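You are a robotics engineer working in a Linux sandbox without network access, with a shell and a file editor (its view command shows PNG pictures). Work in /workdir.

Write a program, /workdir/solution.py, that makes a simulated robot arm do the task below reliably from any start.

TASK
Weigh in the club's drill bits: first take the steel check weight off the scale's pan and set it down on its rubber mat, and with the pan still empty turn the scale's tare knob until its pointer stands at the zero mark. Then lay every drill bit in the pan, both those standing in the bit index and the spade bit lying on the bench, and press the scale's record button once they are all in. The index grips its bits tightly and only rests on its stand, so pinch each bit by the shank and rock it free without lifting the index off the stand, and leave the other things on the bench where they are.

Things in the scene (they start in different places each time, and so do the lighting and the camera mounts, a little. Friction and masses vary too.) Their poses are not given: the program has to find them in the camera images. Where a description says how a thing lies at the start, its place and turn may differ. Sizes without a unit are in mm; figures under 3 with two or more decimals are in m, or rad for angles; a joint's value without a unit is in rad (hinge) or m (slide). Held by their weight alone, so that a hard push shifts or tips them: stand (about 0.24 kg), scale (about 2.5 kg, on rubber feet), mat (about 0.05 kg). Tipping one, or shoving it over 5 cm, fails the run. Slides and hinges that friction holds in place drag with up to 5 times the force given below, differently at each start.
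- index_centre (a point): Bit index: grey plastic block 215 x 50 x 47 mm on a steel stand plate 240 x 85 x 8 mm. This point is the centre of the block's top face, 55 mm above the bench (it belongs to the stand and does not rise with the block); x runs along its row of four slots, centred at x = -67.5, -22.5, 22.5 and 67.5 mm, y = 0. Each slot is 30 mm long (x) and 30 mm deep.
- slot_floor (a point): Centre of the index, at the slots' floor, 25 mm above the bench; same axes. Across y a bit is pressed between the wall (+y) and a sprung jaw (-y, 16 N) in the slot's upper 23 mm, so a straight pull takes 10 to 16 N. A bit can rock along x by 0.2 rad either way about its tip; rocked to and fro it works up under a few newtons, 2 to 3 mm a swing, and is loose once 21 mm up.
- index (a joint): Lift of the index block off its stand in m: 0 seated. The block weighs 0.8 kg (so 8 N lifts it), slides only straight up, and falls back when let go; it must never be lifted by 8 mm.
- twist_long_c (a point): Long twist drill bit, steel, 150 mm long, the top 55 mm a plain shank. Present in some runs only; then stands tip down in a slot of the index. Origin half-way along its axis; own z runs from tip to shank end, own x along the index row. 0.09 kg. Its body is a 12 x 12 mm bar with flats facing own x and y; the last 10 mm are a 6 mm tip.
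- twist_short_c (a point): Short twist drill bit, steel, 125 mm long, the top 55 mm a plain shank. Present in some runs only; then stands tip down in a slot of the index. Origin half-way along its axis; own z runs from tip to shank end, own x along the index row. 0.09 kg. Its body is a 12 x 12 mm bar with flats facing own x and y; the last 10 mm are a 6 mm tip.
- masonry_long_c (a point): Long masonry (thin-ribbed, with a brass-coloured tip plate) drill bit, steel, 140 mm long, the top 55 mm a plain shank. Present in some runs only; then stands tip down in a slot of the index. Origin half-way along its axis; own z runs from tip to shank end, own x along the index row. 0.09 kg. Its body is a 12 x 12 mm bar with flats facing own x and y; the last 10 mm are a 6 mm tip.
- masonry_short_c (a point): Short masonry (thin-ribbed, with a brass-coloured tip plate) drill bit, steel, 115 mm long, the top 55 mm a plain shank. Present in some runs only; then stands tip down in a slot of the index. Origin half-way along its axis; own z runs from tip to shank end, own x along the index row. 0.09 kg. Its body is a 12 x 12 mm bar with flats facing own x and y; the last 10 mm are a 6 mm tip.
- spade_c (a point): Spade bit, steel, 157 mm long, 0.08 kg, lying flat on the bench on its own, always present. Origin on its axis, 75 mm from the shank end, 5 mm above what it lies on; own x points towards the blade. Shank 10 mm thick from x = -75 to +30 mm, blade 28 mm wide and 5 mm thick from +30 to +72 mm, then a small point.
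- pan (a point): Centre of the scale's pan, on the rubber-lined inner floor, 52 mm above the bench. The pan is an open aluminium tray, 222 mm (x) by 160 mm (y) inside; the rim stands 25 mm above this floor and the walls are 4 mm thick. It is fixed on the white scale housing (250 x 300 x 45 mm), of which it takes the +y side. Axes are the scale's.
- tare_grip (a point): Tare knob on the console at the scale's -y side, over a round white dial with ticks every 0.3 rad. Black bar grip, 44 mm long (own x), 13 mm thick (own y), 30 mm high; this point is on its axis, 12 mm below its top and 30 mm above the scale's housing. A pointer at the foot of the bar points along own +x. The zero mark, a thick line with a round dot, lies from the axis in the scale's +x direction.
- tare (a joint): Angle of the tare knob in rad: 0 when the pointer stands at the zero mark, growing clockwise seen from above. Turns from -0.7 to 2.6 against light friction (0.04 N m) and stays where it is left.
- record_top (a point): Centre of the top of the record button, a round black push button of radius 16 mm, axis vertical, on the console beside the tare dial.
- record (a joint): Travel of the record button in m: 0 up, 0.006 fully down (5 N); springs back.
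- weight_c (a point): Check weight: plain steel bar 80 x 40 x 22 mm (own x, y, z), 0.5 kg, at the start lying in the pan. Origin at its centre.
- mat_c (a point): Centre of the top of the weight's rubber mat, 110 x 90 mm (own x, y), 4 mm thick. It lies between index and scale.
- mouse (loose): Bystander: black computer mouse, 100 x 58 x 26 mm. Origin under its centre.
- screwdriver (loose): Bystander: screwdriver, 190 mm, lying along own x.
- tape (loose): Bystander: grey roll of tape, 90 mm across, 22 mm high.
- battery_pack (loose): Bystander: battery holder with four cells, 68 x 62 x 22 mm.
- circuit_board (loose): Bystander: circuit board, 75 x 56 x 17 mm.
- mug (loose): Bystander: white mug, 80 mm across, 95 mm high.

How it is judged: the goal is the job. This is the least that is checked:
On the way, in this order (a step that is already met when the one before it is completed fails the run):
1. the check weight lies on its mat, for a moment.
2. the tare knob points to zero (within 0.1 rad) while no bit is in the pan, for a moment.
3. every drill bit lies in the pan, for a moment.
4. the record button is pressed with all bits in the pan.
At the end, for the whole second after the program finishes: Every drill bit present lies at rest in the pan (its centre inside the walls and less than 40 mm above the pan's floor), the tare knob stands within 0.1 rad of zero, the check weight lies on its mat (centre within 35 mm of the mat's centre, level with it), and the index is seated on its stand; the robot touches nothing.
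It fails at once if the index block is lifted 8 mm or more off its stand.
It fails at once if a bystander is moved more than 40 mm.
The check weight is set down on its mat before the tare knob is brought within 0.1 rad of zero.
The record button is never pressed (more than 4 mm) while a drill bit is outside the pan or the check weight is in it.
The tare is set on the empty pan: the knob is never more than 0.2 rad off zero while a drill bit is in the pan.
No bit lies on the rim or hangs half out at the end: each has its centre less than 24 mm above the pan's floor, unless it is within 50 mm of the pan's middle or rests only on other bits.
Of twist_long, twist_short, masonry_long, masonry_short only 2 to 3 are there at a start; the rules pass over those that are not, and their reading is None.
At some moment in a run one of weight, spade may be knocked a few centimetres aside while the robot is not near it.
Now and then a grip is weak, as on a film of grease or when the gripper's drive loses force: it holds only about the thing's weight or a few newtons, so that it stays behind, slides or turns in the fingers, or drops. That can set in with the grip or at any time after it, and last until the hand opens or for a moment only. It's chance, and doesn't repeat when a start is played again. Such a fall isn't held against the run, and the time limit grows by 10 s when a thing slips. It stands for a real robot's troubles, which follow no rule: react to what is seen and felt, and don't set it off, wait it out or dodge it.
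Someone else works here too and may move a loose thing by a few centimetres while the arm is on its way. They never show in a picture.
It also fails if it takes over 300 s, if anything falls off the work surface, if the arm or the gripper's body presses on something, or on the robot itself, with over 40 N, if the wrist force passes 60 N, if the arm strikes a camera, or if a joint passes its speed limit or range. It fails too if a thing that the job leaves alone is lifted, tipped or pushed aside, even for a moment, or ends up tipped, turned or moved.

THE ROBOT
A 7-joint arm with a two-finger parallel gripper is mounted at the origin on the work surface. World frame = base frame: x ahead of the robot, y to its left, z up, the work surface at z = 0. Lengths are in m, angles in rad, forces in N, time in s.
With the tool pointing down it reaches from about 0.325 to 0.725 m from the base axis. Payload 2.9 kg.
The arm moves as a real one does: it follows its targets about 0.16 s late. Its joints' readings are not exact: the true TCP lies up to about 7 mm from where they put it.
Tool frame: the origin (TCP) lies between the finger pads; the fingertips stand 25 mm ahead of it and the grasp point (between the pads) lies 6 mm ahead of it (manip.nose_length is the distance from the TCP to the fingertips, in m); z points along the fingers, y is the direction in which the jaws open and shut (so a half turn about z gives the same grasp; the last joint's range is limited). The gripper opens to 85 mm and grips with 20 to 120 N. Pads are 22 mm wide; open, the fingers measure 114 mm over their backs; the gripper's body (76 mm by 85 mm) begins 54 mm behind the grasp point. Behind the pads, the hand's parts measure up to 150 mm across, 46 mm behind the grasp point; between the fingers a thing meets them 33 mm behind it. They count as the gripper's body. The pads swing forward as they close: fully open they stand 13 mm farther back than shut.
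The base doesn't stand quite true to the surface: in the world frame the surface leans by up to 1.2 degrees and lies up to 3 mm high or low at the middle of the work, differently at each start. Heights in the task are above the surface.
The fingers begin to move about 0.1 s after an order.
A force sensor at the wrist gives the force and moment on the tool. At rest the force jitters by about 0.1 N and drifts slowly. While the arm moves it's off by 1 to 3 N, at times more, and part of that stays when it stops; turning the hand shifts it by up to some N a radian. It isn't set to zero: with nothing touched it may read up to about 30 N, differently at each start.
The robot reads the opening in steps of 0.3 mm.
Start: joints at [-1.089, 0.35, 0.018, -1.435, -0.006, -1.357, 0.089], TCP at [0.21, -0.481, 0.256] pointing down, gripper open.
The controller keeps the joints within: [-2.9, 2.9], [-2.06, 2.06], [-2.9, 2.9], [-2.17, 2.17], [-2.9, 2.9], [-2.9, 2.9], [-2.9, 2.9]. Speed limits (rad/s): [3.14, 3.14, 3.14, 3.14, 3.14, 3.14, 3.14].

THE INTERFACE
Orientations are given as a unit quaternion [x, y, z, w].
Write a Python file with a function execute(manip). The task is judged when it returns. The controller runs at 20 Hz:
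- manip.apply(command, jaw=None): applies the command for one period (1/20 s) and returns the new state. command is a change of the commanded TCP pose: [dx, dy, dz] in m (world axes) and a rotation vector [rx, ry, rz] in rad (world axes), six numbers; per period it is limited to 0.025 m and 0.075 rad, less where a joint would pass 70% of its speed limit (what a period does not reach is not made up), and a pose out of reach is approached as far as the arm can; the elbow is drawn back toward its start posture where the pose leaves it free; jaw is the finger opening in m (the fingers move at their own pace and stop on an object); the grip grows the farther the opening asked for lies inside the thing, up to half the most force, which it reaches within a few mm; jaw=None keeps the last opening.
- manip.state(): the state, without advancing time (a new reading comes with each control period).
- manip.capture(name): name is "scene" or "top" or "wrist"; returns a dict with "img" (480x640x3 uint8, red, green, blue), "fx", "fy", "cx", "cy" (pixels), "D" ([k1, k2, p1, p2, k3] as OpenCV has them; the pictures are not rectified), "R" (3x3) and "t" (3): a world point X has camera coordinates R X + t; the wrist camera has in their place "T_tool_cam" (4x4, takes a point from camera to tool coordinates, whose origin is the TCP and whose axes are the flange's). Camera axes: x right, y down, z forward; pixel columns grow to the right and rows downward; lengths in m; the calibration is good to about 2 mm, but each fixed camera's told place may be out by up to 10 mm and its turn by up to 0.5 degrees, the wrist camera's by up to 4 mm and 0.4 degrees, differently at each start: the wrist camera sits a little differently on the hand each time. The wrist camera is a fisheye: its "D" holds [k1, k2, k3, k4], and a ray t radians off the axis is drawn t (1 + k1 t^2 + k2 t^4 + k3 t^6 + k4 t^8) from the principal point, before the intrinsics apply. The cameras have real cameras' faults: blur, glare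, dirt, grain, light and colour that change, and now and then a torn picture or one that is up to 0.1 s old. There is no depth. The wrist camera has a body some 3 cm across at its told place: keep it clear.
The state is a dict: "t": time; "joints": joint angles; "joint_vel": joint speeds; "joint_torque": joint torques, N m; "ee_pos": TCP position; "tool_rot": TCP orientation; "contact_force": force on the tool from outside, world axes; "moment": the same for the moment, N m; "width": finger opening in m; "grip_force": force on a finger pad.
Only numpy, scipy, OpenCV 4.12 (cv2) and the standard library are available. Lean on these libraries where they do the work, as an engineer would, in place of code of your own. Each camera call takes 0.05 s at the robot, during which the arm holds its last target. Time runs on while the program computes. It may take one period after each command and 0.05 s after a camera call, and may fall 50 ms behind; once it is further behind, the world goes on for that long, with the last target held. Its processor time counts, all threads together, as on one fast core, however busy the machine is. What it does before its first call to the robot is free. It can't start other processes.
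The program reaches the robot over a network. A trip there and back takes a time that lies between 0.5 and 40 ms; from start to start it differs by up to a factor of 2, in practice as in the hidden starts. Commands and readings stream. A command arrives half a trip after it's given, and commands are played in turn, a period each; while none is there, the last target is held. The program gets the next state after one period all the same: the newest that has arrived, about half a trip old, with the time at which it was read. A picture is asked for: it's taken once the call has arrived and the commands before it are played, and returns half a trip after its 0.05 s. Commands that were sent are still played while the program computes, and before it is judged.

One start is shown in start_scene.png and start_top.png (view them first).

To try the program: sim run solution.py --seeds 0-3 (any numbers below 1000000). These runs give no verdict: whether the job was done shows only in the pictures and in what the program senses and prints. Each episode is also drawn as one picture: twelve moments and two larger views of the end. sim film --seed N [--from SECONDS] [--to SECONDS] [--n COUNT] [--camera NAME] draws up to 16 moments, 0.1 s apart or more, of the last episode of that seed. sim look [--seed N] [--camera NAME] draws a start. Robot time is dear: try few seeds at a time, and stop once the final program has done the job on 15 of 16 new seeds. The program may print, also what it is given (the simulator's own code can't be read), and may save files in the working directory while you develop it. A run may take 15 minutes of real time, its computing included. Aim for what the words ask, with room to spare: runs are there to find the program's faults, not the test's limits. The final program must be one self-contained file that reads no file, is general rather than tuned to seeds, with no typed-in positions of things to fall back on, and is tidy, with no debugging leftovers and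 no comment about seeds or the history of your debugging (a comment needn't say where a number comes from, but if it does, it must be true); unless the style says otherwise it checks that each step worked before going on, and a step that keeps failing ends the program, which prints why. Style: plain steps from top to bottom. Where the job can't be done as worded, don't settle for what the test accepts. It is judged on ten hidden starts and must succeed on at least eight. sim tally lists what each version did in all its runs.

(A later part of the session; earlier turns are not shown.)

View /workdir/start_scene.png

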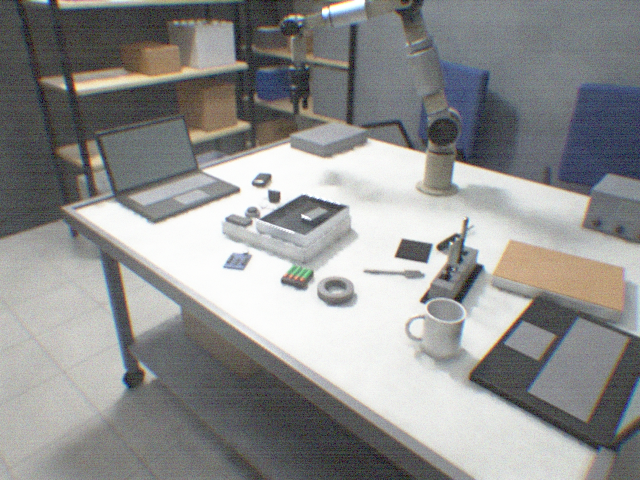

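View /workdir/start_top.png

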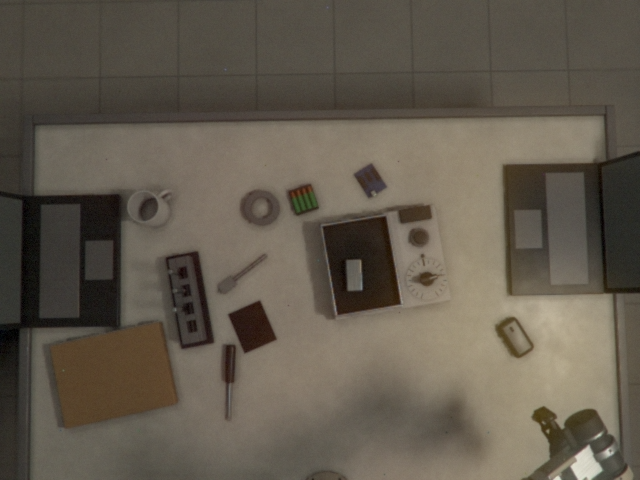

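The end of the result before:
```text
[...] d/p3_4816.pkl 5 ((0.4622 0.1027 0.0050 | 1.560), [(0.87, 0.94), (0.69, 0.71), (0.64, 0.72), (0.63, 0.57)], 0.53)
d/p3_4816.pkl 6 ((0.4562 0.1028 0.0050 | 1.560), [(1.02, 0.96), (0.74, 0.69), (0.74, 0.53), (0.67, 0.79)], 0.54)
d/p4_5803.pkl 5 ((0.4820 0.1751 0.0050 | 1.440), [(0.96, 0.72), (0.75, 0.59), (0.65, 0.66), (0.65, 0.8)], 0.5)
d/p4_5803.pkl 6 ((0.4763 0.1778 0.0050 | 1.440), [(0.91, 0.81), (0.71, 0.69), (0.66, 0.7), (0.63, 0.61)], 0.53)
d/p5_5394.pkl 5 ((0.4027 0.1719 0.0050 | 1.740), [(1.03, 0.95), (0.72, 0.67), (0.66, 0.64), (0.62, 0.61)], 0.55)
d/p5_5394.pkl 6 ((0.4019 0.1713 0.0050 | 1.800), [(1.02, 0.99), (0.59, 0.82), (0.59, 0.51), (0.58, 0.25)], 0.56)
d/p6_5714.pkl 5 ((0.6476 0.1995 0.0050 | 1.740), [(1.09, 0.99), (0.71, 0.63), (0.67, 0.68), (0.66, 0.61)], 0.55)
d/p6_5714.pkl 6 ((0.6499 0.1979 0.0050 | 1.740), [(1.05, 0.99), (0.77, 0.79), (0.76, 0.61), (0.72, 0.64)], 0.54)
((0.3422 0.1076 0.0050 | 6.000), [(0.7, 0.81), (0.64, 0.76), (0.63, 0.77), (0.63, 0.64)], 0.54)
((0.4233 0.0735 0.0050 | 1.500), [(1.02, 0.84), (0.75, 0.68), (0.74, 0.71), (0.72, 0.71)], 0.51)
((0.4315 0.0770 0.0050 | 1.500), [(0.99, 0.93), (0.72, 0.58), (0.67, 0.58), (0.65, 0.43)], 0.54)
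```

```bash
cd /workdir; cat > solution.py <<'E'
"""Weigh in the drill bits: weight to its mat, tare, bits into the pan, record.

The top camera tells roughly where things are. The wrist camera measures each
thing just before it is handled, and the wrist force guards every contact.
Lengths are in m, angles in rad, forces in N.
"""
import cv2
import numpy as np
from scipy.ndimage import gaussian_filter1d
from scipy.optimize import least_squares
from scipy.spatial.transform import Rotation

cv2.setNumThreads(1)

DT = 0.05
UP = np.array([0.0, 0.0, 1.0])
TRIES = 4
HIGH = 0.235                    # TCP height that clears the standing bits
LOW = 0.16                      # TCP height that clears the scale
CAMERA_AHEAD = 0.073            # wrist camera from the TCP, along the hand's heading
SLOTS = (-0.0675, -0.0225, 0.0225, 0.0675)
DIAL_AT = (-0.061, -0.158, -0.006)      # dial face from the pan's floor centre
BUTTON_AT = (0.048, -0.158, 0.013)      # button top from the pan's floor centre
SPADE_LANE = 0.047                      # where across the pan the bits are laid
BIT_LANES = (0.010, -0.050, -0.020)
PINCH = 0.028                           # length of shank taken between the pads


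class Failure(Exception):
    """A step that kept failing."""


# ---------------------------------------------------------------- geometry

def wrap(angle, period=2 * np.pi):
    return (angle + period / 2) % period - period / 2


def azimuth(p):
    return np.arctan2(p[1], p[0])


class Pose:
    """Place and turn of a thing that stands upright."""

    def __init__(self, p, yaw):
        self.p, self.yaw = np.array(p, float), float(yaw)
        c, s = np.cos(yaw), np.sin(yaw)
        self.R = np.array([[c, -s, 0], [s, c, 0], [0, 0, 1]])

    def at(self, x, y=0.0, z=0.0):
        return self.p + self.R @ [x, y, z]

    def local(self, points):
        return (points - self.p) @ self.R

    def __repr__(self):
        return "({:.4f}, {:.4f}, {:.4f}) turned {:.3f}".format(*self.p, self.yaw)


def grid(centre, half, res):
    """Points of a level square, as the pixels of a picture."""
    g = np.arange(-round(half / res), round(half / res) + 1) * res
    return centre + g[None, :, None] * [1, 0, 0] + g[:, None, None] * [0, 1, 0]


# ------------------------------------------------------------------ models
# An edge model has a row per point: place (3), outward normal (3), tangent (3),
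# and 1 if it is brighter outside, -1 if darker, 0 if that is not known.

def edge(a, b, sign=0, step=0.004, normal=None):
    a, b = np.array(a, float), np.array(b, float)
    length = np.linalg.norm(b - a)
    n, tangent = max(round(length / step), 1), (b - a) / length
    normal = np.cross(tangent, UP) if normal is None else normal
    return np.array([[*(a + (b - a) * (i + 0.5) / n), *normal, *tangent, sign] for i in range(n)])


def polygon(corners, z=0.0, sign=0, step=0.002):
    following = np.roll(corners, -1, 0)
    return np.vstack([edge([*a, z], [*b, z], sign, step) for a, b in zip(corners, following)])


def box(lx, ly, z=0.0, sign=0, step=0.002, x=0.0):
    corners = np.array([[-1, -1], [1, -1], [1, 1], [-1, 1]]) * [lx / 2, ly / 2] + [x, 0]
    return polygon(corners, z, sign, step)


def disc(radius, x=0.0, sign=1):
    a = np.arange(12) * np.pi / 6
    return polygon(radius * np.c_[np.cos(a), np.sin(a)] + [x, 0], 0, sign, 0.004)


def tick(angle, r0, r1, width):
    dial, w = Pose([0, 0, 0], angle), width / 2
    return np.vstack([edge(dial.at(r0, -w), dial.at(r1, -w), 1), edge(dial.at(r1, w), dial.at(r0, w), 1)])


def fingertip(side):
    """Outline of an open finger's tip in the tool frame, as the wrist camera sees it."""
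    x, y, z = 0.0105, side * 0.0426, 0.011
    back = y + side * 0.007
    return np.vstack([edge([-0.009, y, z], [0.009, y, z], 1, 0.002, [0, -side, 0]),
                      edge([x, y + side * 0.001, z], [x, back - side * 0.001, z], 1, 0.001, [1, 0, 0]),
                      edge([x, back, 0.009], [x, back, 0.002], 1, 0.002, [0, side, 0])])


FINGERS = np.vstack([fingertip(-1), fingertip(1)])
PAN = box(0.222, 0.160, 0.025, 1, 0.008)
DIAL = np.vstack([disc(0.005, 0.06), tick(0, 0.036, 0.049, 0.004)]
                 + [tick(0.3 * k, 0.041, 0.049, 0.0015) for k in range(-8, 9) if k])
KNOB = np.vstack([box(0.044, 0.013, 0.041, 1), box(0.015, 0.003, 0.041, -1, 0.001, x=0.012)])
INDEX = np.vstack([box(0.240, 0.085, -0.047, 1, 0.008), box(0.215, 0.050, 0, 0, 0.008)]
                  + [edge([x + s * 0.015, -0.004 - s * 0.007, 0], [x + s * 0.015, -0.004 + s * 0.007, 0], 1, 0.003)
                     for x in SLOTS for s in (-1, 1)])
MAT = box(0.110, 0.090, 0, 1, 0.005)
WEIGHT = box(0.079, 0.039)
SPADE = polygon(np.array([[-75, -5], [30, -5], [30, -14], [72, -14], [72, 14], [30, 14], [30, 5], [-75, 5]]) / 1000)

SKETCH_RES = 0.004


def sketch(half, *parts):
    """Rough picture of a thing on a bright bench; a part is (shade, x, y, length, width)."""
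    x, y = np.meshgrid(*[np.arange(-round(h / SKETCH_RES), round(h / SKETCH_RES) + 1) * SKETCH_RES for h in half])
    img = np.ones(x.shape)
    for shade, cx, cy, lx, ly in parts:
        outside = np.maximum(abs(x - cx) - lx / 2, abs(y - cy) - ly / 2)
        img += (shade - img) * np.clip(0.5 - outside / SKETCH_RES, 0, 1)
    return img.astype(np.float32)


SCALE_SKETCH = sketch((0.135, 0.21), (0, 0, 0, 0.222, 0.16), (0.1, 0.104, -0.158, 0.034, 0.075),
                      (0.1, *BUTTON_AT[:2], 0.04, 0.04), (0.2, *DIAL_AT[:2], 0.032, 0.032))
INDEX_SKETCH = sketch((0.135, 0.06), (0, 0, 0, 0.24, 0.085), (0.4, 0, 0, 0.215, 0.05),
                      *[(0, x, 0, 0.03, 0.022) for x in SLOTS])
MAT_SKETCH = sketch((0.07, 0.06), (0, 0, 0, 0.11, 0.09))


# ------------------------------------------------------------------ vision

class View:
    """A picture (log brightness) and the camera that took it."""

    def __init__(self, shot, state, mount_error):
        self.grey = np.log(cv2.cvtColor(shot["img"], cv2.COLOR_RGB2GRAY).astype(np.float32) + 20)
        self.focal, self.centre = np.array([shot["fx"], shot["fy"]]), np.array([shot["cx"], shot["cy"]])
        self.D, self.width = shot["D"], state["width"]
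        self.on_wrist = "T_tool_cam" in shot
        if self.on_wrist:
            tool, mount = Rotation.from_quat(state["tool_rot"]).as_matrix(), shot["T_tool_cam"]
            self.R, self.p = tool @ mount[:3, :3], state["ee_pos"] + tool @ (mount[:3, 3] + mount_error)
        else:
            self.R, self.p = shot["R"].T, -shot["R"].T @ shot["t"]

    def project(self, points):
        local = ((points - self.p) @ self.R).reshape(-1, 3)
        local[:, 2] = np.maximum(local[:, 2], 1e-3)
        flat = local[:, :2] / local[:, 2:]
        r = np.hypot(*flat.T) + 1e-9
        if self.on_wrist:
            t = np.arctan(r)
            gain = t * np.polyval([*self.D[::-1], 1], t * t) / r
        else:
            gain = np.polyval([self.D[4], self.D[1], self.D[0], 1], r * r)
        return (flat * gain[:, None] * self.focal + self.centre).reshape(*points.shape[:-1], 2)

    def sample(self, points):
        pixels = self.project(points).astype(np.float32)
        return cv2.remap(self.grey, pixels, None, cv2.INTER_LINEAR, borderMode=cv2.BORDER_REPLICATE)

    def shows(self, points):
        """Which points are in the picture and not behind the hand."""
        u, v = np.moveaxis(self.project(points) - self.centre, -1, 0)
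        inside = (abs(v) < 235) & (np.hypot(u, v) < 290)
        if not self.on_wrist:
            return inside
        gap = 650 * self.width - 4
        return inside & ((v < 22) | (abs(u - 3) < gap) & (v < 90) | (abs(u - 3) > gap + 1.5 * v))


def trace(view, points, normals, tangents, signs, reach):
    """Strongest edge across each model point: its pixel, its normal, and whether there is one."""
    step, pad = 0.0004, 5
    offsets = np.arange(-round(reach / step) - pad, round(reach / step) + pad + 1) * step
    lines = points[:, None] + normals[:, None] * offsets[:, None]
    profile = sum(np.exp(view.sample(lines + tangents[:, None] * d)) for d in (-0.0012, 0, 0.0012))
    slope = gaussian_filter1d(profile / profile.mean(1, keepdims=True), 1.5, axis=1, order=1)
    slope = np.where(signs[:, None] == 0, abs(slope), slope * signs[:, None])
    k = pad + np.argmax((slope * (1 - 0.5 * (offsets / reach) ** 2))[:, pad:-pad], 1)
    a, b, c = (slope[np.arange(len(k)), k + d] for d in (-1, 0, 1))
    fine = np.clip((a - c) / (2 * np.minimum(a - 2 * b + c, -1e-6)), -1, 1)
    along = view.project(points + tangents * 0.001) - view.project(points)
    across = along[:, ::-1] * [1, -1] / np.linalg.norm(along, axis=1, keepdims=True)
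    return view.project(points + normals * (offsets[k] + fine * step)[:, None]), across, b > 0.008


def fit_edges(view, model, place, sigma, reaches, masked=True):
    """Fit the parameters of place(x) -> (p, R); also gives the share of the model that is matched."""
    def points(x):
        p, R = place(x)
        return model[:, :3] @ R.T + p

    def misfit(x):
        return np.r_[((view.project(points(x)) - pixels) * across).sum(1)[used], x / sigma]

    x = np.zeros(len(sigma))
    for reach in reaches:
        R = place(x)[1]
        pixels, across, used = trace(view, points(x), model[:, 3:6] @ R.T, model[:, 6:9] @ R.T, model[:, 9], reach)
        shown = view.shows(points(x)) | (not masked)
        used &= shown
        x = least_squares(misfit, x, x_scale=sigma, loss="cauchy", f_scale=max(250 * reach, 0.6), max_nfev=12).x
    return x, np.sum(abs(misfit(x)[:-len(x)]) < 1) / max(shown.sum(), 0.6 * len(model))


def refine(view, model, pose, reach=0.008, height_doubt=0.01):
    """Pose at which the model's edges lie on the picture's, and how well they do (0 to 1)."""
    def place(x):
        return pose.p + x[:3], Pose(pose.p, pose.yaw + x[3]).R

    sigma = np.array([0.02, 0.02, height_doubt, 0.2])
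    x, quality = fit_edges(view, model, place, sigma, np.geomspace(reach, 0.002, 4))
    return Pose(pose.p + x[:3], pose.yaw + x[3]), quality


def sweep(layers, centre, res, yaws, score):
    """Best (score, pose) at each turn of a level picture, best first."""
    n, found = len(layers) // 2, []
    for yaw in yaws:
        turn = cv2.getRotationMatrix2D((n, n), np.degrees(yaw), 1)
        scores = score(cv2.warpAffine(layers, turn, layers.shape[:2], borderMode=cv2.BORDER_REPLICATE))
        _, best, _, (u, v) = cv2.minMaxLoc(scores)
        shift = (np.array([u, v]) - np.array(scores.shape[::-1]) // 2) * res
        found.append((best, Pose(Pose(centre, yaw).at(*shift), yaw)))
    return sorted(found, key=lambda f: -f[0])


def match(view, picture, centre, half, yaws):
    """(Correlation, pose) of the best match of a sketch around centre."""
    flat = view.sample(grid(centre, half, SKETCH_RES))
    return sweep(flat, centre, SKETCH_RES, yaws, lambda img: cv2.matchTemplate(img, picture, cv2.TM_CCOEFF_NORMED))[0]


def search(view, model, centre, half, yaws, pale=False):
    """Candidate (score, pose) pairs for a small steel thing, best first.

    It scores by its outline and by standing out from quiet surroundings;
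    a pale thing loses score where the picture is black.
    """
    res = 0.002
    size = np.round((abs(model[:, :2]).max(0) + 0.022) / res).astype(np.int32)
    cells = np.round(model[:, :2] / res).astype(np.int32) + size
    rim = np.zeros(2 * size[::-1] + 1, np.float32)
    np.add.at(rim, (cells[:, 1], cells[:, 0]), (abs(model[:, 3]) - abs(model[:, 4])) / len(model))
    away = res * cv2.distanceTransform(cv2.fillPoly(np.ones(rim.shape, np.uint8), [cells], 0), cv2.DIST_L2, 5)
    body, halo = (np.float32(m / m.sum()) for m in (away == 0, (away > 0.006) & (away < 0.02)))

    flat = view.sample(grid(centre, half, res))
    ground = cv2.medianBlur((flat * 45).round().astype(np.uint8), 51) / 45
    contrast = cv2.GaussianBlur((flat - ground) ** 2, (0, 0), 0.75)
    black = pale * np.clip((np.percentile(flat, 60) - cv2.blur(flat, (5, 5)) - 0.35) / 0.3, 0, 1)
    layers = np.dstack([cv2.GaussianBlur(flat, (0, 0), 0.6), contrast / (contrast + 0.01), black])

    def score(turned):
        img, standing_out, dark = cv2.split(turned)
        gx, gy = cv2.Sobel(img, -1, 1, 0) ** 2, cv2.Sobel(img, -1, 0, 1) ** 2
        cues = (((gx - gy) / (gx + gy + 0.04), rim), (standing_out, (body - halo) / 2), (dark, -body))
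        return sum(cv2.matchTemplate(cue, kernel, cv2.TM_CCORR) for cue, kernel in cues)

    distinct = []
    for value, pose in sweep(layers.astype(np.float32), centre, res, yaws, score):
        if all(np.linalg.norm(pose.p - q.p) > 0.03 or abs(wrap(pose.yaw - q.yaw)) > 0.5 for _, q in distinct):
            distinct.append((value, pose))
    return distinct[:4]


def knob_angle(view, dial):
    """The tare angle (clockwise from the zero mark) and how well the knob's model fits."""
    def support(angle):
        knob = Pose(dial.p, dial.yaw - angle)
        points, across = KNOB[:, :3] @ knob.R.T + knob.p, 0.002 * KNOB[:, 3:6] @ knob.R.T
        inner, outer = view.sample(np.array([points - across, points + across]))
        return np.tanh(3 * (outer - inner) * KNOB[:, 9]).mean()

    angle = max(np.arange(-0.8, 2.7, 0.02), key=support)
    knob, _ = refine(view, KNOB, Pose(dial.p, dial.yaw - angle), 0.003, 0.001)
    return dial.yaw - knob.yaw, support(angle)


def standing_bits(views, index):
    """(Length, tip, lean) of the bits in the index, tallest first, from views of its two sides."""
    heights = np.arange(0.040, 0.150, 0.001)        # above the block's top
    across = np.arange(-16, 17) * 0.001
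    bits = []
    for slot in SLOTS:
        best = (0,)
        for lean in np.arange(-0.24, 0.25, 0.03):
            x = slot + across + lean * (heights[:, None] + 0.03)
            points = index.p + x[..., None] * index.R[:, 0] + heights[:, None, None] * UP
            evidence = 0
            for view in views:
                slope = cv2.dilate(abs(cv2.Sobel(view.sample(points), -1, 1, 0)), np.ones((1, 3)))
                sides = np.minimum(slope[:, 3:-15], slope[:, 15:-3])
                evidence += sides ** 2 / (sides ** 2 + 0.15 ** 2) / len(views)
            run = np.cumsum(evidence - 0.55, axis=0) - 10 * abs(lean) - 200 * abs(across[9:-9])
            row, column = np.unravel_index(run.argmax(), run.shape)
            if run.max() > best[0]:
                best = (run.max(), heights[row], slot + across[9 + column], lean)
        print("   slot", slot, np.round(best, 4))  #DEV
        if best[0] > 6 and best[1] > 0.07:
            _, top, x, lean = best
            bits.append(((top + 0.027) * np.hypot(1, lean), index.at(x, 0, -0.03), np.arctan(lean)))
    return sorted(bits, key=lambda bit: -bit[0])


def steel_area(view, pan):
    """Area of the bright, narrow things on the pan's floor, in square cm."""
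    x, y = np.meshgrid(np.arange(-0.104, 0.104, 0.001), np.arange(-0.074, 0.074, 0.001))
    floor = cv2.blur(view.sample(pan.p + np.dstack([x, y, 0 * x + 0.008]) @ pan.R.T), (3, 3))
    bright = cv2.morphologyEx(floor, cv2.MORPH_TOPHAT, np.ones((41, 41))) > 0.35
    return bright.sum() / 100


# --------------------------------------------------------------------- arm

def hand_rotation(heading, tilt):
    """Fingers down, camera side towards heading; a positive tilt swings the fingertips that way."""
    return Rotation.from_euler("ZXY", [heading, np.pi, tilt])


def within_reach(p, heading, tilt=0.0):
    """The nearest TCP place at this height for which the elbow is neither straight nor folded."""
    wrist = p - hand_rotation(heading, tilt).apply([0, 0, 0.288]) - [0, 0, 0.228]
    radius = np.hypot(*wrist[:2])
    allowed = np.clip(radius, *np.sqrt(np.maximum(np.array([0.40, 0.797]) ** 2 - wrist[2] ** 2, 0.06)))
    return p + np.r_[wrist[:2] * (allowed / radius - 1), 0]


def nose(opening):
    """Distance from the TCP to the fingertips, which swing back as they open."""
    return 0.025 - 0.013 * (opening / 0.085) ** 2


class Arm:
    def __init__(self, manip):
        self.manip, self.jaw = manip, 0.085
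        self.mount_error = np.zeros(3)
        self.held = 0.0
        self.wait(0.5)
        R = Rotation.from_quat(self.state["tool_rot"]).as_matrix()
        self.p, self.heading, self.tilt = self.state["ee_pos"].copy(), azimuth(R[:, 0]), 0.0
        self.zero_force()

    def wait(self, seconds):
        for _ in range(round(seconds / DT)):
            self.state = self.manip.apply(np.zeros(6), self.jaw)

    def step(self, p, heading=None, tilt=None):
        """Command this pose for one period."""
        heading, tilt = self.heading if heading is None else heading, self.tilt if tilt is None else tilt
        turn = hand_rotation(heading, tilt) * hand_rotation(self.heading, self.tilt).inv()
        self.state = self.manip.apply(np.r_[p - self.p, turn.as_rotvec()], self.jaw)
        self.p, self.heading, self.tilt = np.array(p), heading, tilt

    def move(self, p, heading=None, tilt=None, speed=0.3):
        """Move smoothly along a straight line."""
        start = np.r_[self.p, self.heading, self.tilt]
        change = np.r_[p, self.heading if heading is None else heading, self.tilt if tilt is None else tilt] - start
        distance, turn = np.linalg.norm(change[:3]), np.linalg.norm(change[3:])
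        seconds = max(1.5 * distance / speed, 2 * np.sqrt(distance), 1.25 * turn, np.sqrt(turn))
        for u in np.linspace(0, 1, round(seconds / DT) + 2)[1:]:
            pose = start + change * u * u * (3 - 2 * u)
            self.step(pose[:3], *pose[3:])

    def settle(self):
        """Come to rest and take out what the arm is left off its target."""
        self.wait(0.3)
        for _ in range(5):
            miss = self.p - self.state["ee_pos"]
            turn = (hand_rotation(self.heading, self.tilt) * Rotation.from_quat(self.state["tool_rot"]).inv()).as_rotvec()
            if np.linalg.norm(miss) < 0.001 and np.linalg.norm(turn) < 0.008:
                break
            self.manip.apply(0.8 * np.r_[miss, turn], self.jaw)
            self.wait(0.3)

    def travel(self, p, heading, height):
        """Go up to height, across, and down to p."""
        p = within_reach(np.array(p), heading)
        if self.p[2] < height - 0.005:
            self.move(within_reach(np.r_[self.p[:2], height], self.heading, self.tilt))
        self.move(within_reach(np.r_[p[:2], max(p[2], height)], heading), heading, 0.0)
        if p[2] < height:
            self.move(p)

    def tool_force(self):
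        return Rotation.from_quat(self.state["tool_rot"]).inv().apply(self.state["contact_force"])

    def zero_force(self):
        readings = []
        for _ in range(3):
            self.wait(DT)
            readings.append(self.tool_force())
        self.bias = np.mean(readings, 0)

    def force(self):
        """Force on the hand since the last zeroing, in world axes."""
        return Rotation.from_quat(self.state["tool_rot"]).apply(self.tool_force() - self.bias)

    def lower(self, z, speed=0.03, limit=5.0):
        """Go down to height z; on meeting something, stop there and return True."""
        for _ in range(4 + int((self.p[2] - z) / (speed * DT))):
            self.step(np.r_[self.p[:2], max(self.p[2] - speed * DT, z)])
            if self.force()[2] > limit:
                self.step(np.r_[self.p[:2], max(self.state["ee_pos"][2], self.p[2])])
                return True
        return False

    def give_way(self, slack):
        """Level step that yields to the part of the sideways force beyond slack."""
        push = self.force() * [1, 1, 0]
        return 0.00003 * push * max(1 - slack / (np.linalg.norm(push) + 1e-9), 0)

    def open(self, opening):
        self.jaw = opening
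        for _ in range(30):
            self.wait(DT)
            if abs(self.state["width"] - opening) < 0.002:
                break

    def grip(self, thickness):
        """Close on a thing, letting it centre the hand; True if it has about that thickness."""
        while self.jaw > max(thickness - 0.012, 0):
            self.jaw = max(self.jaw - 0.0015, 0)
            self.step(self.p + self.give_way(1.0))
        for _ in range(8):
            self.step(self.p + self.give_way(1.0))
        self.held = self.state["width"]
        print("   grip", self.held, self.state["grip_force"], self.force().round(1))  #DEV
        return abs(self.held - thickness) < 0.005

    def holding(self):
        return self.state["width"] > self.held - 0.005

    def view(self, camera="wrist"):
        return View(self.manip.capture(camera), self.manip.state(), self.mount_error)

    def look(self, target, z, heading, height):
        """Picture from straight above target, with the TCP at height z."""
        self.travel(Pose([*target[:2], z], heading).at(-CAMERA_AHEAD), heading, height)
        self.wait(0.45)
        return self.view()

    def calibrate_camera(self):
        """Find how the wrist camera sits on the hand from where it sees the open fingertips."""
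        for _ in range(TRIES):
            view = self.view()
            p, R = self.state["ee_pos"], Rotation.from_quat(self.state["tool_rot"]).as_matrix()
            error, quality = fit_edges(view, FINGERS, lambda x: (p - R @ x, R), np.full(3, 0.01),
                                       (0.008, 0.004, 0.002), masked=False)
            print("   mount", error.round(4), quality)  #DEV
            if quality > 0.6:
                self.mount_error = error
                return
            self.move(self.p + [0.03, 0.03, 0])
            self.wait(0.5)
        raise Failure("the wrist camera does not show the fingertips")


# ------------------------------------------------------------------- bench

class Bench:
    """Where the scale's pan, the index and the mat were last seen."""

    def __init__(self, arm):
        self.arm = arm
        ahead, askew = np.array([0.525, 0, 0]), np.arange(-0.9, 0.91, 0.05)
        for _ in range(TRIES):
            top = arm.view("top")
            fit_pan, pan = match(top, SCALE_SKETCH, ahead + 0.07 * UP, 0.55, askew)
            fit_index, index = match(top, INDEX_SKETCH, pan.at(0, 0.4, -0.04), 0.36, askew)
            between = np.r_[(pan.at(0, 0.08) + index.p)[:2] / 2, 0.004]
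            fit_mat, self.mat = match(top, MAT_SKETCH, between, 0.3, np.arange(-1.6, 1.6, 0.08))
            self.pan, self.index = Pose([*pan.p[:2], 0.052], pan.yaw), Pose([*index.p[:2], 0.055], index.yaw)
            print("   coarse", fit_pan, fit_index, fit_mat, self.pan, self.index, self.mat)  #DEV
            if min(fit_pan, fit_index, fit_mat) > 0.5:
                return
        raise Failure("the top camera does not show the scale, the index and the mat")

    def level(self, p):
        """Height of the bench under p, between its measured heights at the scale and the index."""
        span = (self.index.p - self.pan.p)[:2]
        share = np.clip((p[:2] - self.pan.p[:2]) @ span / (span @ span), 0, 1)
        return (1 - share) * (self.pan.p[2] - 0.052) + share * (self.index.p[2] - 0.055)

    def in_pan(self, p):
        return np.all(abs(self.pan.local(p)[:2]) < [0.111, 0.080])

    def obstacle_height(self, points):
        """Height of the scale or the index under each point."""
        def over(pose, x, y, lx, ly):
            return np.all(abs(pose.local(points)[:, :2] - [x, y]) < [lx / 2, ly / 2], axis=1)

        pan, index = self.pan, self.index
        return np.select(
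            [over(pan, 0, 0, 0.219, 0.157), over(pan, 0, 0, 0.236, 0.174), over(pan, *DIAL_AT[:2], 0.05, 0.05),
             over(pan, *BUTTON_AT[:2], 0.06, 0.06), over(pan, 0, -0.058, 0.256, 0.306),
             over(index, 0, 0, 0.19, 0.03), over(index, 0, 0, 0.225, 0.06), over(index, 0, 0, 0.246, 0.091)],
            np.r_[pan.p[2] + np.array([0, 0.028, 0.04, 0.03, -0.007]), index.p[2] + np.array([0.125, 0.003, -0.047])],
            -1.0)

    def clashes(self, tips, opening):
        """How many points of the hand, its fingertips at this pose, would be in the scale or the index."""
        w = opening / 2
        hand = [(x, side * y, z) for side in (-1, 1) for xs, ys, z in (
            ((-0.011, 0, 0.011), (w, w + 0.004, w + 0.008), 0), ((-0.011, 0.011), (w + 0.011, w + 0.015), 0.012),
            ((-0.018, 0.018), (w + 0.02, w + 0.03), 0.04), ((-0.02, 0, 0.02), (0.055, 0.065, 0.075), 0.06),
            ((-0.05, -0.035, 0, 0.035, 0.05), (0, 0.025, 0.05), 0.07), ((0.06, 0.08, 0.1), (0, 0.02), 0.12))
            for x in xs for y in ys]
        points = np.array(hand) @ tips.R.T + tips.p
        return np.sum(points[:, 2] < self.obstacle_height(points))

    def locate(self, name, view, model, picture, guess, good):
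        """Measure a thing where it was last seen, or nearby if it has been moved."""
        for attempt in range(TRIES):
            start = guess
            if attempt:
                view = self.arm.view()
                half = SKETCH_RES * max(picture.shape) / 2 + 0.08
                start = match(view, picture, guess.p, half, guess.yaw + np.arange(-0.6, 0.61, 0.04))[1]
            pose, quality = refine(view, model, start, 0.02 if attempt < 2 else 0.01)
            print("   locate", name, pose, round(quality, 2))  #DEV
            if quality > good:
                return pose
        raise Failure(f"the wrist camera does not show the {name}")

    def see_pan(self, height=LOW):
        view = self.arm.look(self.pan.at(-0.01), 0.19, self.pan.yaw, height)
        self.pan = self.locate("pan", view, PAN, SCALE_SKETCH, self.pan, 0.6)
        return view

    def see_dial(self):
        """The dial's pose and the knob's angle on it."""
        for _ in range(TRIES):
            view = self.arm.look(self.pan.at(*DIAL_AT), LOW, self.pan.yaw, LOW)
            dial, quality = refine(view, DIAL, Pose(self.pan.at(*DIAL_AT), self.pan.yaw), 0.006)
            angle, support = knob_angle(view, dial)
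            print("   dial", dial, round(quality, 2), angle, support)  #DEV
            if quality > 0.7 and support > 0.25:
                return dial, angle
            self.see_pan()
        raise Failure("the wrist camera does not show the tare knob")

    def see_mat(self, height):
        view = self.arm.look(self.mat.p, LOW, self.index.yaw - np.pi / 2, height)
        self.mat = self.locate("mat", view, MAT, MAT_SKETCH, self.mat, 0.65)
        return view

    def see_index(self):
        """The bits that stand in the index."""
        heading = self.index.yaw
        near = self.arm.look(self.index.at(0, -0.13), HIGH, heading, HIGH)
        far = self.arm.look(self.index.at(0, 0.11), HIGH, heading, HIGH)
        above = self.arm.look(self.index.p, HIGH, heading, HIGH)
        self.index = self.locate("index", above, INDEX, INDEX_SKETCH, self.index, 0.55)
        return standing_bits([near, far], self.index)


# ---------------------------------------------------------------- handling

def plan_grasp(bench, view, floor, options):
    """Of the (fingertip pose, opening, thickness, cost) options, the one with most room for the fingers."""
    def cost(option):
        tips, opening, _, base = option
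        x, y = np.meshgrid(np.arange(-0.016, 0.017, 0.002), opening / 2 + np.arange(0.002, 0.018, 0.002))
        under = view.sample(np.vstack([np.dstack([x, side * y, 0 * x]) for side in (-1, 1)]) @ tips.R.T + tips.p)
        clutter = np.mean(abs(under - ground) > 0.45)
        return base + bench.clashes(tips, opening) + 3 * clutter + 0.05 * abs(tips.yaw - azimuth(tips.p))

    ground = np.median(view.sample(grid(floor, 0.06, 0.003)))
    both_ways = []
    for tips, *rest in options:
        for half_turn in (0, np.pi):
            turn = wrap(tips.yaw + half_turn - azimuth(tips.p))
            if abs(turn) < 2.5:
                both_ways.append((Pose(tips.p, azimuth(tips.p) + turn), *rest))
    return min(both_ways, key=cost)[:3]


def pick_up(arm, tips, opening, thickness, feel_floor):
    """Grasp a lying thing with the fingertips at this pose and lift it; True if it came along."""
    arm.jaw = opening
    z = tips.p[2] + nose(thickness)
    arm.travel([*tips.p[:2], z + 0.035], tips.yaw, LOW)
    arm.settle()
    arm.zero_force()
    if feel_floor:
        touched = arm.lower(z + 0.01) or arm.lower(z - 0.02, 0.012, 4.0)
    else:
        touched = arm.lower(z)
    print("   pick", touched, arm.p[2] - z)  #DEV
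    if touched:
        arm.move(arm.p + 0.002 * UP)
    gripped = arm.p[2] < z + 0.012 and arm.grip(thickness)
    if gripped:
        arm.move(arm.p + 0.03 * UP, speed=0.08)
        arm.wait(0.2)
    if not (gripped and arm.holding()):
        arm.open(opening)
        return False
    return True


def put_down(arm, tips, height, opening):
    """Carry what is held to where the fingertips are at this pose, lower it until it rests, and let go."""
    z = tips.p[2] + nose(arm.held)
    arm.travel([*tips.p[:2], max(z + 0.07, 0.11)], tips.yaw, height)
    arm.settle()
    arm.zero_force()
    touched = arm.lower(z + 0.018, 0.06, 6.0) or arm.lower(z - 0.02, 0.015, 4.0)
    print("   put", touched, arm.p[2] - z, arm.state["width"])  #DEV
    arm.wait(0.15)
    arm.open(opening)
    arm.move(arm.p + 0.04 * UP, speed=0.12)


def find_weight(view, floor, half):
    """Pose of the weight's top face if it lies within half of the floor point, else None."""
    candidates = search(view, WEIGHT, floor + 0.022 * UP, half, np.arange(0, np.pi, 0.07))
    fits = [(score, *refine(view, WEIGHT, pose, 0.004, 0.001)) for score, pose in candidates]
    score, pose, quality = max(fits, key=lambda fit: fit[0] + fit[2])
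    print("   weight", pose, round(score, 2), round(quality, 2))  #DEV
    return pose if score > 0.65 and quality > 0.6 else None


def carry_weight(arm, bench, weight):
    """One go at moving the weight from where it was seen to the middle of the mat."""
    heading = azimuth(weight.p) + wrap(weight.yaw - azimuth(weight.p), np.pi)
    view = arm.look(weight.p, LOW, heading, LOW)
    floor = weight.p - 0.022 * UP
    weight = find_weight(view, floor, 0.12)
    if weight is None:
        return
    options = [(Pose(weight.at(x, 0, -0.017), weight.yaw), opening, 0.04, 20 * abs(x) + 20 * (0.056 - opening))
               for x in (0, -0.01, 0.01) for opening in (0.056, 0.046)]
    options.append((Pose(weight.at(0, 0, -0.017), weight.yaw + np.pi / 2), 0.085, 0.08, 1.5))
    tips, opening, thickness = plan_grasp(bench, view, floor, options)
    if not pick_up(arm, tips, opening, thickness, feel_floor=False):
        return
    bench.see_mat(LOW)
    if arm.holding():
        headings = arm.heading + wrap(bench.mat.yaw - arm.heading, np.pi / 2) + np.array([0, np.pi / 2])
        places = [Pose(bench.mat.at(0, 0, 0.005), heading) for heading in headings]
        put_down(arm, min(places, key=lambda place: bench.clashes(place, opening)), 0, min(opening + 0.006, 0.085))


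def weight_to_mat(arm, bench, weight=None):
    """Move the weight until it is seen in the middle of its mat."""
    for _ in range(TRIES + 1):
        if weight is not None:
            carry_weight(arm, bench, weight)
        arm.jaw = 0.085
        view = bench.see_mat(LOW if weight is not None else HIGH)
        weight = find_weight(view, bench.mat.p, 0.14)
        if weight is not None and np.hypot(*bench.mat.local(weight.p)[:2]) < 0.018:
            return
        if weight is None:
            weight = find_weight(bench.see_pan(), bench.pan.p, 0.14)
    raise Failure("the check weight could not be set on its mat")


def set_tare(arm, bench):
    """Turn the knob until its pointer is seen at the zero mark."""
    for _ in range(TRIES + 1):
        dial, angle = bench.see_dial()
        if abs(angle) < 0.04:
            return
        arm.jaw = 0.036
        z = dial.p[2] + 0.022 + nose(0.013)
        arm.travel([*dial.p[:2], z + 0.03], dial.yaw - angle, 0)
        arm.settle()
        arm.zero_force()
        if not arm.lower(z) and arm.grip(0.013):
            for u in np.linspace(0, 1, 10 + round(abs(angle) / 0.03)):
                arm.step(arm.p + arm.give_way(5.0), dial.yaw - angle * (1 - u * u * (3 - 2 * u)))
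            for _ in range(8):
                arm.step(arm.p + arm.give_way(5.0))
        arm.open(0.036)
        arm.move(arm.p + 0.04 * UP, speed=0.12)
    raise Failure("the tare knob could not be set to zero")


def find_spade(arm, bench):
    """Pose of the spade bit on the bench and a close view of it, or None."""
    arm.jaw = 0.085
    middle = (bench.pan.at(0, 0.09) + bench.index.at(0, -0.04)) / 2
    middle[2] = bench.level(middle) + 0.005
    for shift in (-0.04, 0.1):
        view = arm.look(middle + [shift, 0, 0], HIGH, 0.0, HIGH)
        for _, guess in search(view, SPADE, middle, 0.32, np.arange(0, 2 * np.pi, 0.06), pale=True)[:2]:
            close = arm.look(guess.p, LOW, bench.index.yaw - np.pi / 2, HIGH)
            score, pose = search(close, SPADE, guess.p, 0.17, np.arange(0, 2 * np.pi, 0.05), pale=True)[0]
            pose, quality = refine(close, SPADE, pose, 0.004, 0.002)
            print("   spade", guess, pose, round(score, 2), round(quality, 2))  #DEV
            if score > 0.75 and quality > 0.6:
                return pose, close
    return None


def spade_to_pan(arm, bench):
    """Move the spade bit until the pan is seen to hold it; returns the steel area seen there."""
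    for _ in range(TRIES):
        found = find_spade(arm, bench)
        if found is None:
            continue
        spade, view = found
        options = [(Pose(spade.at(x, 0, -0.004), spade.yaw), 0.026, 0.010, 10 * abs(x))
                   for x in np.arange(-0.05, 0.011, 0.005)]
        tips, opening, thickness = plan_grasp(bench, view, spade.p, options)
        if not pick_up(arm, tips, opening, thickness, feel_floor=True):
            continue
        centre = tips.local(spade.p)[0]
        bench.see_pan()
        if arm.holding():
            put_down(arm, Pose(bench.pan.at(-centre, SPADE_LANE, 0.001), bench.pan.yaw), 0, 0.022)
        arm.jaw = 0.085
        area = steel_area(bench.see_pan(), bench.pan)
        print("   area", area)  #DEV
        if area > 8:
            return area
    raise Failure("the spade bit could not be laid in the pan")


def rock_free(arm, index, length, tip, lean):
    """Pinch a standing bit and rock it about its tip under a light pull; True if it is out and held."""
    lever = length - PINCH + nose(0.012)            # from the bit's tip to the TCP

    def hand(angle, rise):
        return tip + rise * UP + lever * (np.sin(angle) * index.R[:, 0] + np.cos(angle) * UP)

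    arm.jaw = 0.04
    arm.travel(hand(lean, PINCH + 0.012), index.yaw, 0)
    arm.move(arm.p, tilt=-lean)
    arm.settle()
    arm.zero_force()
    if arm.lower(hand(lean, 0)[2]) or not arm.grip(0.012):
        arm.open(0.04)
        return False

    tip = tip + arm.p - hand(lean, 0)
    rise, free = 0.0, 0
    for k in range(round(25 / DT)):
        phase = 2 * np.pi * k * DT / 1.3
        fade = min(k / 8, 1)
        angle = (1 - fade) * lean + fade * 0.15 * np.sin(phase)
        pull = -arm.force()[2]
        rise += np.clip(0.00006 * (5.0 - pull), -0.0005, 0.00025)
        tip = tip + index.R[:, 1] * (arm.give_way(2.0) @ index.R[:, 1])
        arm.step(hand(angle, rise), tilt=-angle)
        free = free + 1 if pull < 3.5 else 0
        if not arm.holding() or rise > 0.028 and free > 10 and abs(angle) < 0.02:
            break
    print("   rocked", k * DT, rise, free, arm.state["width"])  #DEV
    arm.move(hand(0, rise), tilt=0.0)
    while rise < 0.05 and arm.holding() and -arm.force()[2] < 6:
        rise += 0.001
        arm.step(hand(0, rise))
    if rise < 0.05 or not arm.holding():
        arm.open(0.04)
        return False
    arm.move(within_reach(hand(0, 0.085) - 0.05 * index.R[:, 1], arm.heading))
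    return True


def lay_down(arm, bench, length, lane):
    """Stand the held bit's tip on the pan's floor and let it swivel in the pinch until it lies."""
    lever = length - PINCH / 2                      # from the bit's tip to where it swivels
    outward = 1 if np.hypot(*bench.pan.p[:2]) > 0.56 else -1
    slant, drag = 0.55, 0.03

    def hand(u):
        angle = slant + u * (np.pi / 2 - slant)
        tilt = slant - 0.45 * np.clip((u - 0.25) / 0.75, 0, 1)
        x = length / 2 + drag * (1 - u) - 0.005 - lever * np.sin(angle)
        pivot = bench.pan.at(outward * x, lane, lever * np.cos(angle) + 0.018 * u)
        return pivot - hand_rotation(bench.pan.yaw, outward * tilt).apply([0, 0, nose(0) - PINCH / 2]), outward * tilt

    arm.travel(np.r_[bench.pan.at(0, lane)[:2], arm.p[2]], bench.pan.yaw, 0)
    start, tilt = hand(0)
    arm.move(start + 0.03 * UP, tilt=tilt)
    arm.settle()
    arm.zero_force()
    arm.lower(start[2], 0.04)
    arm.jaw = arm.held - 0.002
    above = arm.p[2] - start[2]
    for u in np.r_[np.linspace(0, 1, 50), np.ones(30)]:
        p, tilt = hand(u)
        above = max(above + np.clip(0.0002 * (arm.force()[2] - 10), -0.001, 0.003), 0)
        arm.step(p + above * UP, tilt=tilt)
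        if u == 1 and above == 0:
            break
    arm.wait(0.3)
    print("   laid", above, arm.force().round(1), arm.state["width"], arm.state["grip_force"])  #DEV
    arm.open(0.022)
    arm.move(arm.p + 0.04 * UP, tilt=0.0, speed=0.12)


def bits_to_pan(arm, bench, area):
    """Empty the index, tallest bit first, checking that each one arrives in the pan."""
    laid = failures = 0
    while bits := bench.see_index():
        length, tip, lean = bits[0]
        if failures > TRIES:
            raise Failure("a bit could not be freed from the index")
        if not rock_free(arm, bench.index, length, tip, lean):
            failures += 1
            continue
        bench.see_pan(arm.p[2])
        lay_down(arm, bench, length, BIT_LANES[laid % len(BIT_LANES)])
        arm.jaw = 0.085
        before, area = area, steel_area(bench.see_pan(), bench.pan)
        print("   area", area)  #DEV
        laid += 1


def press_record(arm, bench):
    """Press the button with the shut fingers until it is felt to bottom out."""
    for _ in range(TRIES):
        bench.see_pan(HIGH)
        dial, _ = bench.see_dial()
        button = dial.at(*np.subtract(BUTTON_AT, DIAL_AT))
        arm.jaw = 0.0
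        arm.travel(button + (nose(0) + 0.02) * UP, dial.yaw, LOW)
        arm.open(0.0)
        arm.settle()
        arm.zero_force()
        pressed = arm.lower(button[2] + nose(0) - 0.02, 0.01, 12.0)
        print("   press", pressed, arm.p[2] - button[2] - nose(0))  #DEV
        arm.wait(0.3)
        arm.move(arm.p + 0.05 * UP, speed=0.12)
        if pressed:
            return
    raise Failure("the record button could not be pressed")


def execute(manip):
    arm = Arm(manip)
    try:
        arm.calibrate_camera()
        bench = Bench(arm)
        weight_to_mat(arm, bench, find_weight(bench.see_pan(), bench.pan.p, 0.14))
        print("the check weight is on its mat", arm.state["t"])
        bench.see_pan()
        set_tare(arm, bench)
        print("the tare is at zero", arm.state["t"])
        area = spade_to_pan(arm, bench)
        print("the spade bit is in the pan", arm.state["t"])
        bits_to_pan(arm, bench, area)
        print("the index is empty and its bits are in the pan", arm.state["t"])
        press_record(arm, bench)
        print("the weight is recorded", arm.state["t"])
        weight_to_mat(arm, bench)
    except Failure as failure:
        print("stopped:", failure)
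    arm.wait(0.3)
E
cat > harness.py <<'E'


import pickle as _pk, traceback as _tb
_exec = execute
class _Rec:
    def __init__(s, m): s.m=m; s.log=[]; s.caps=[]; s.cmd=np.zeros(3); s.arm=None
    def apply(s, c, jaw=None):
        jaw=_fault(s,jaw)
        st=s.m.apply(c,jaw); s.cmd=s.cmd+np.array(c[:3]); s.log.append((st,s.cmd,jaw)); return st
    def state(s): return s.m.state()
    def capture(s,n):
        c=s.m.capture(n); d=dict(c); d['state']=s.m.state(); d['name']=n; s.caps.append(d); return c
def _fault(s,jaw): return jaw
_print=print
def execute(manip):
    global print
    r=_Rec(manip)
    print=lambda *a:_print(f"{manip.state()['t']:6.1f} c{len(r.caps)-1}",*a)
    try: _exec(r)
    except Exception: _print(_tb.format_exc())
    name='d/r_%06d.pkl'%(int(abs(r.caps[0]['state']['contact_force'][0])*1e5)%10**6)
    _print(name)
    _pk.dump((r.log,r.caps),open(name,'wb'))
E
cat > go.sh <<'E'
cat solution.py harness.py $2 > dev.py; sim run dev.py --seeds $1
E
sh go.sh 9
```

```text
seed 9: ran (44.03 s, 1.29 s of it while the program computed)
  peaks (forces smoothed over 0.04 s; joint_speed as a share of its limit): {'wrist_N': 24.7, 'joint_speed': 0.51}; upsets: ['mat was moved 22 mm at 12.5 s']
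  printed:
       0.7 c0    mount [ 0.001  -0.0011  0.0004] 0.8235294117647058
       0.9 c1    coarse 0.8533374071121216 0.6730425953865051 0.9755458235740662 (0.4827, -0.1190, 0.0520) turned -0.150 (0.5592, 0.3103, 0.0550) turned 0.100 (0.6526, 0.0690, 0.0040) turned 0.080
       3.6 c2    locate pan (0.4793, -0.1256, 0.0601) turned -0.148 1.0
       3.7 c2    weight (0.4706, -0.1155, 0.0638) turned 0.141 1.3 0.94
       4.9 c3    weight (0.4705, -0.1129, 0.0668) turned 0.144 1.33 1.0
       8.7 c3    pick True 0.006366283771672712
      10.2 c3    grip 0.03886 74.70167312189005 [ 0.7 -0.  17.4]
      14.1 c4    locate mat (0.6282, 0.0562, 0.0063) turned 0.118 1.0
      18.4 c4    put True -0.0030719576758174785 0.03886
      21.1 c5    locate mat (0.6278, 0.0568, 0.0071) turned 0.115 0.95
      21.2 c5    weight (0.5931, 0.0543, 0.0290) turned 1.691 1.04 0.82
      22.3 c6    weight (0.5934, 0.0564, 0.0200) turned 1.683 1.17 0.85
      24.9 c6    pick True 0.02456264145760402
      27.0 c7    locate mat (0.6278, 0.0578, 0.0073) turned 0.116 0.99
      27.1 c7    weight (0.5938, 0.0543, 0.0323) turned 1.682 1.07 0.79
      28.1 c8    weight (0.5950, 0.0519, 0.0323) turned 1.690 1.17 0.51
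      29.0 c9    locate mat (0.6278, 0.0574, 0.0070) turned 0.119 0.92
      29.1 c9    weight (0.5942, 0.0532, 0.0344) turned 1.684 1.06 0.9
      30.1 c10    weight (0.5954, 0.0533, 0.0383) turned 1.682 1.17 0.67
      33.0 c10    pick True 0.006255719805006693
      34.5 c10    grip 0.02755 5.4143053642474115 [ 6.2  0.5 10.8]
      36.6 c11    locate mat (0.6279, 0.0566, 0.0075) turned 0.117 0.98
      36.7 c11    weight (0.5970, 0.0543, 0.0292) turned 1.686 1.07 0.5
      38.9 c12    locate pan (0.4789, -0.1254, 0.0599) turned -0.149 1.0
      39.0 c12    weight (0.4159, -0.0539, 0.0817) turned 2.995 0.57 0.46
      42.3 c13    locate mat (0.6279, 0.0565, 0.0070) turned 0.116 0.98
      42.4 c13    weight (0.5946, 0.0527, 0.0351) turned 1.688 1.08 0.87
      42.4 c13 stopped: the check weight could not be set on its mat
    d/r_297762.pkl
seed 9 drawn, picture: /workdir/pics/film_9_9.png
1 run
```

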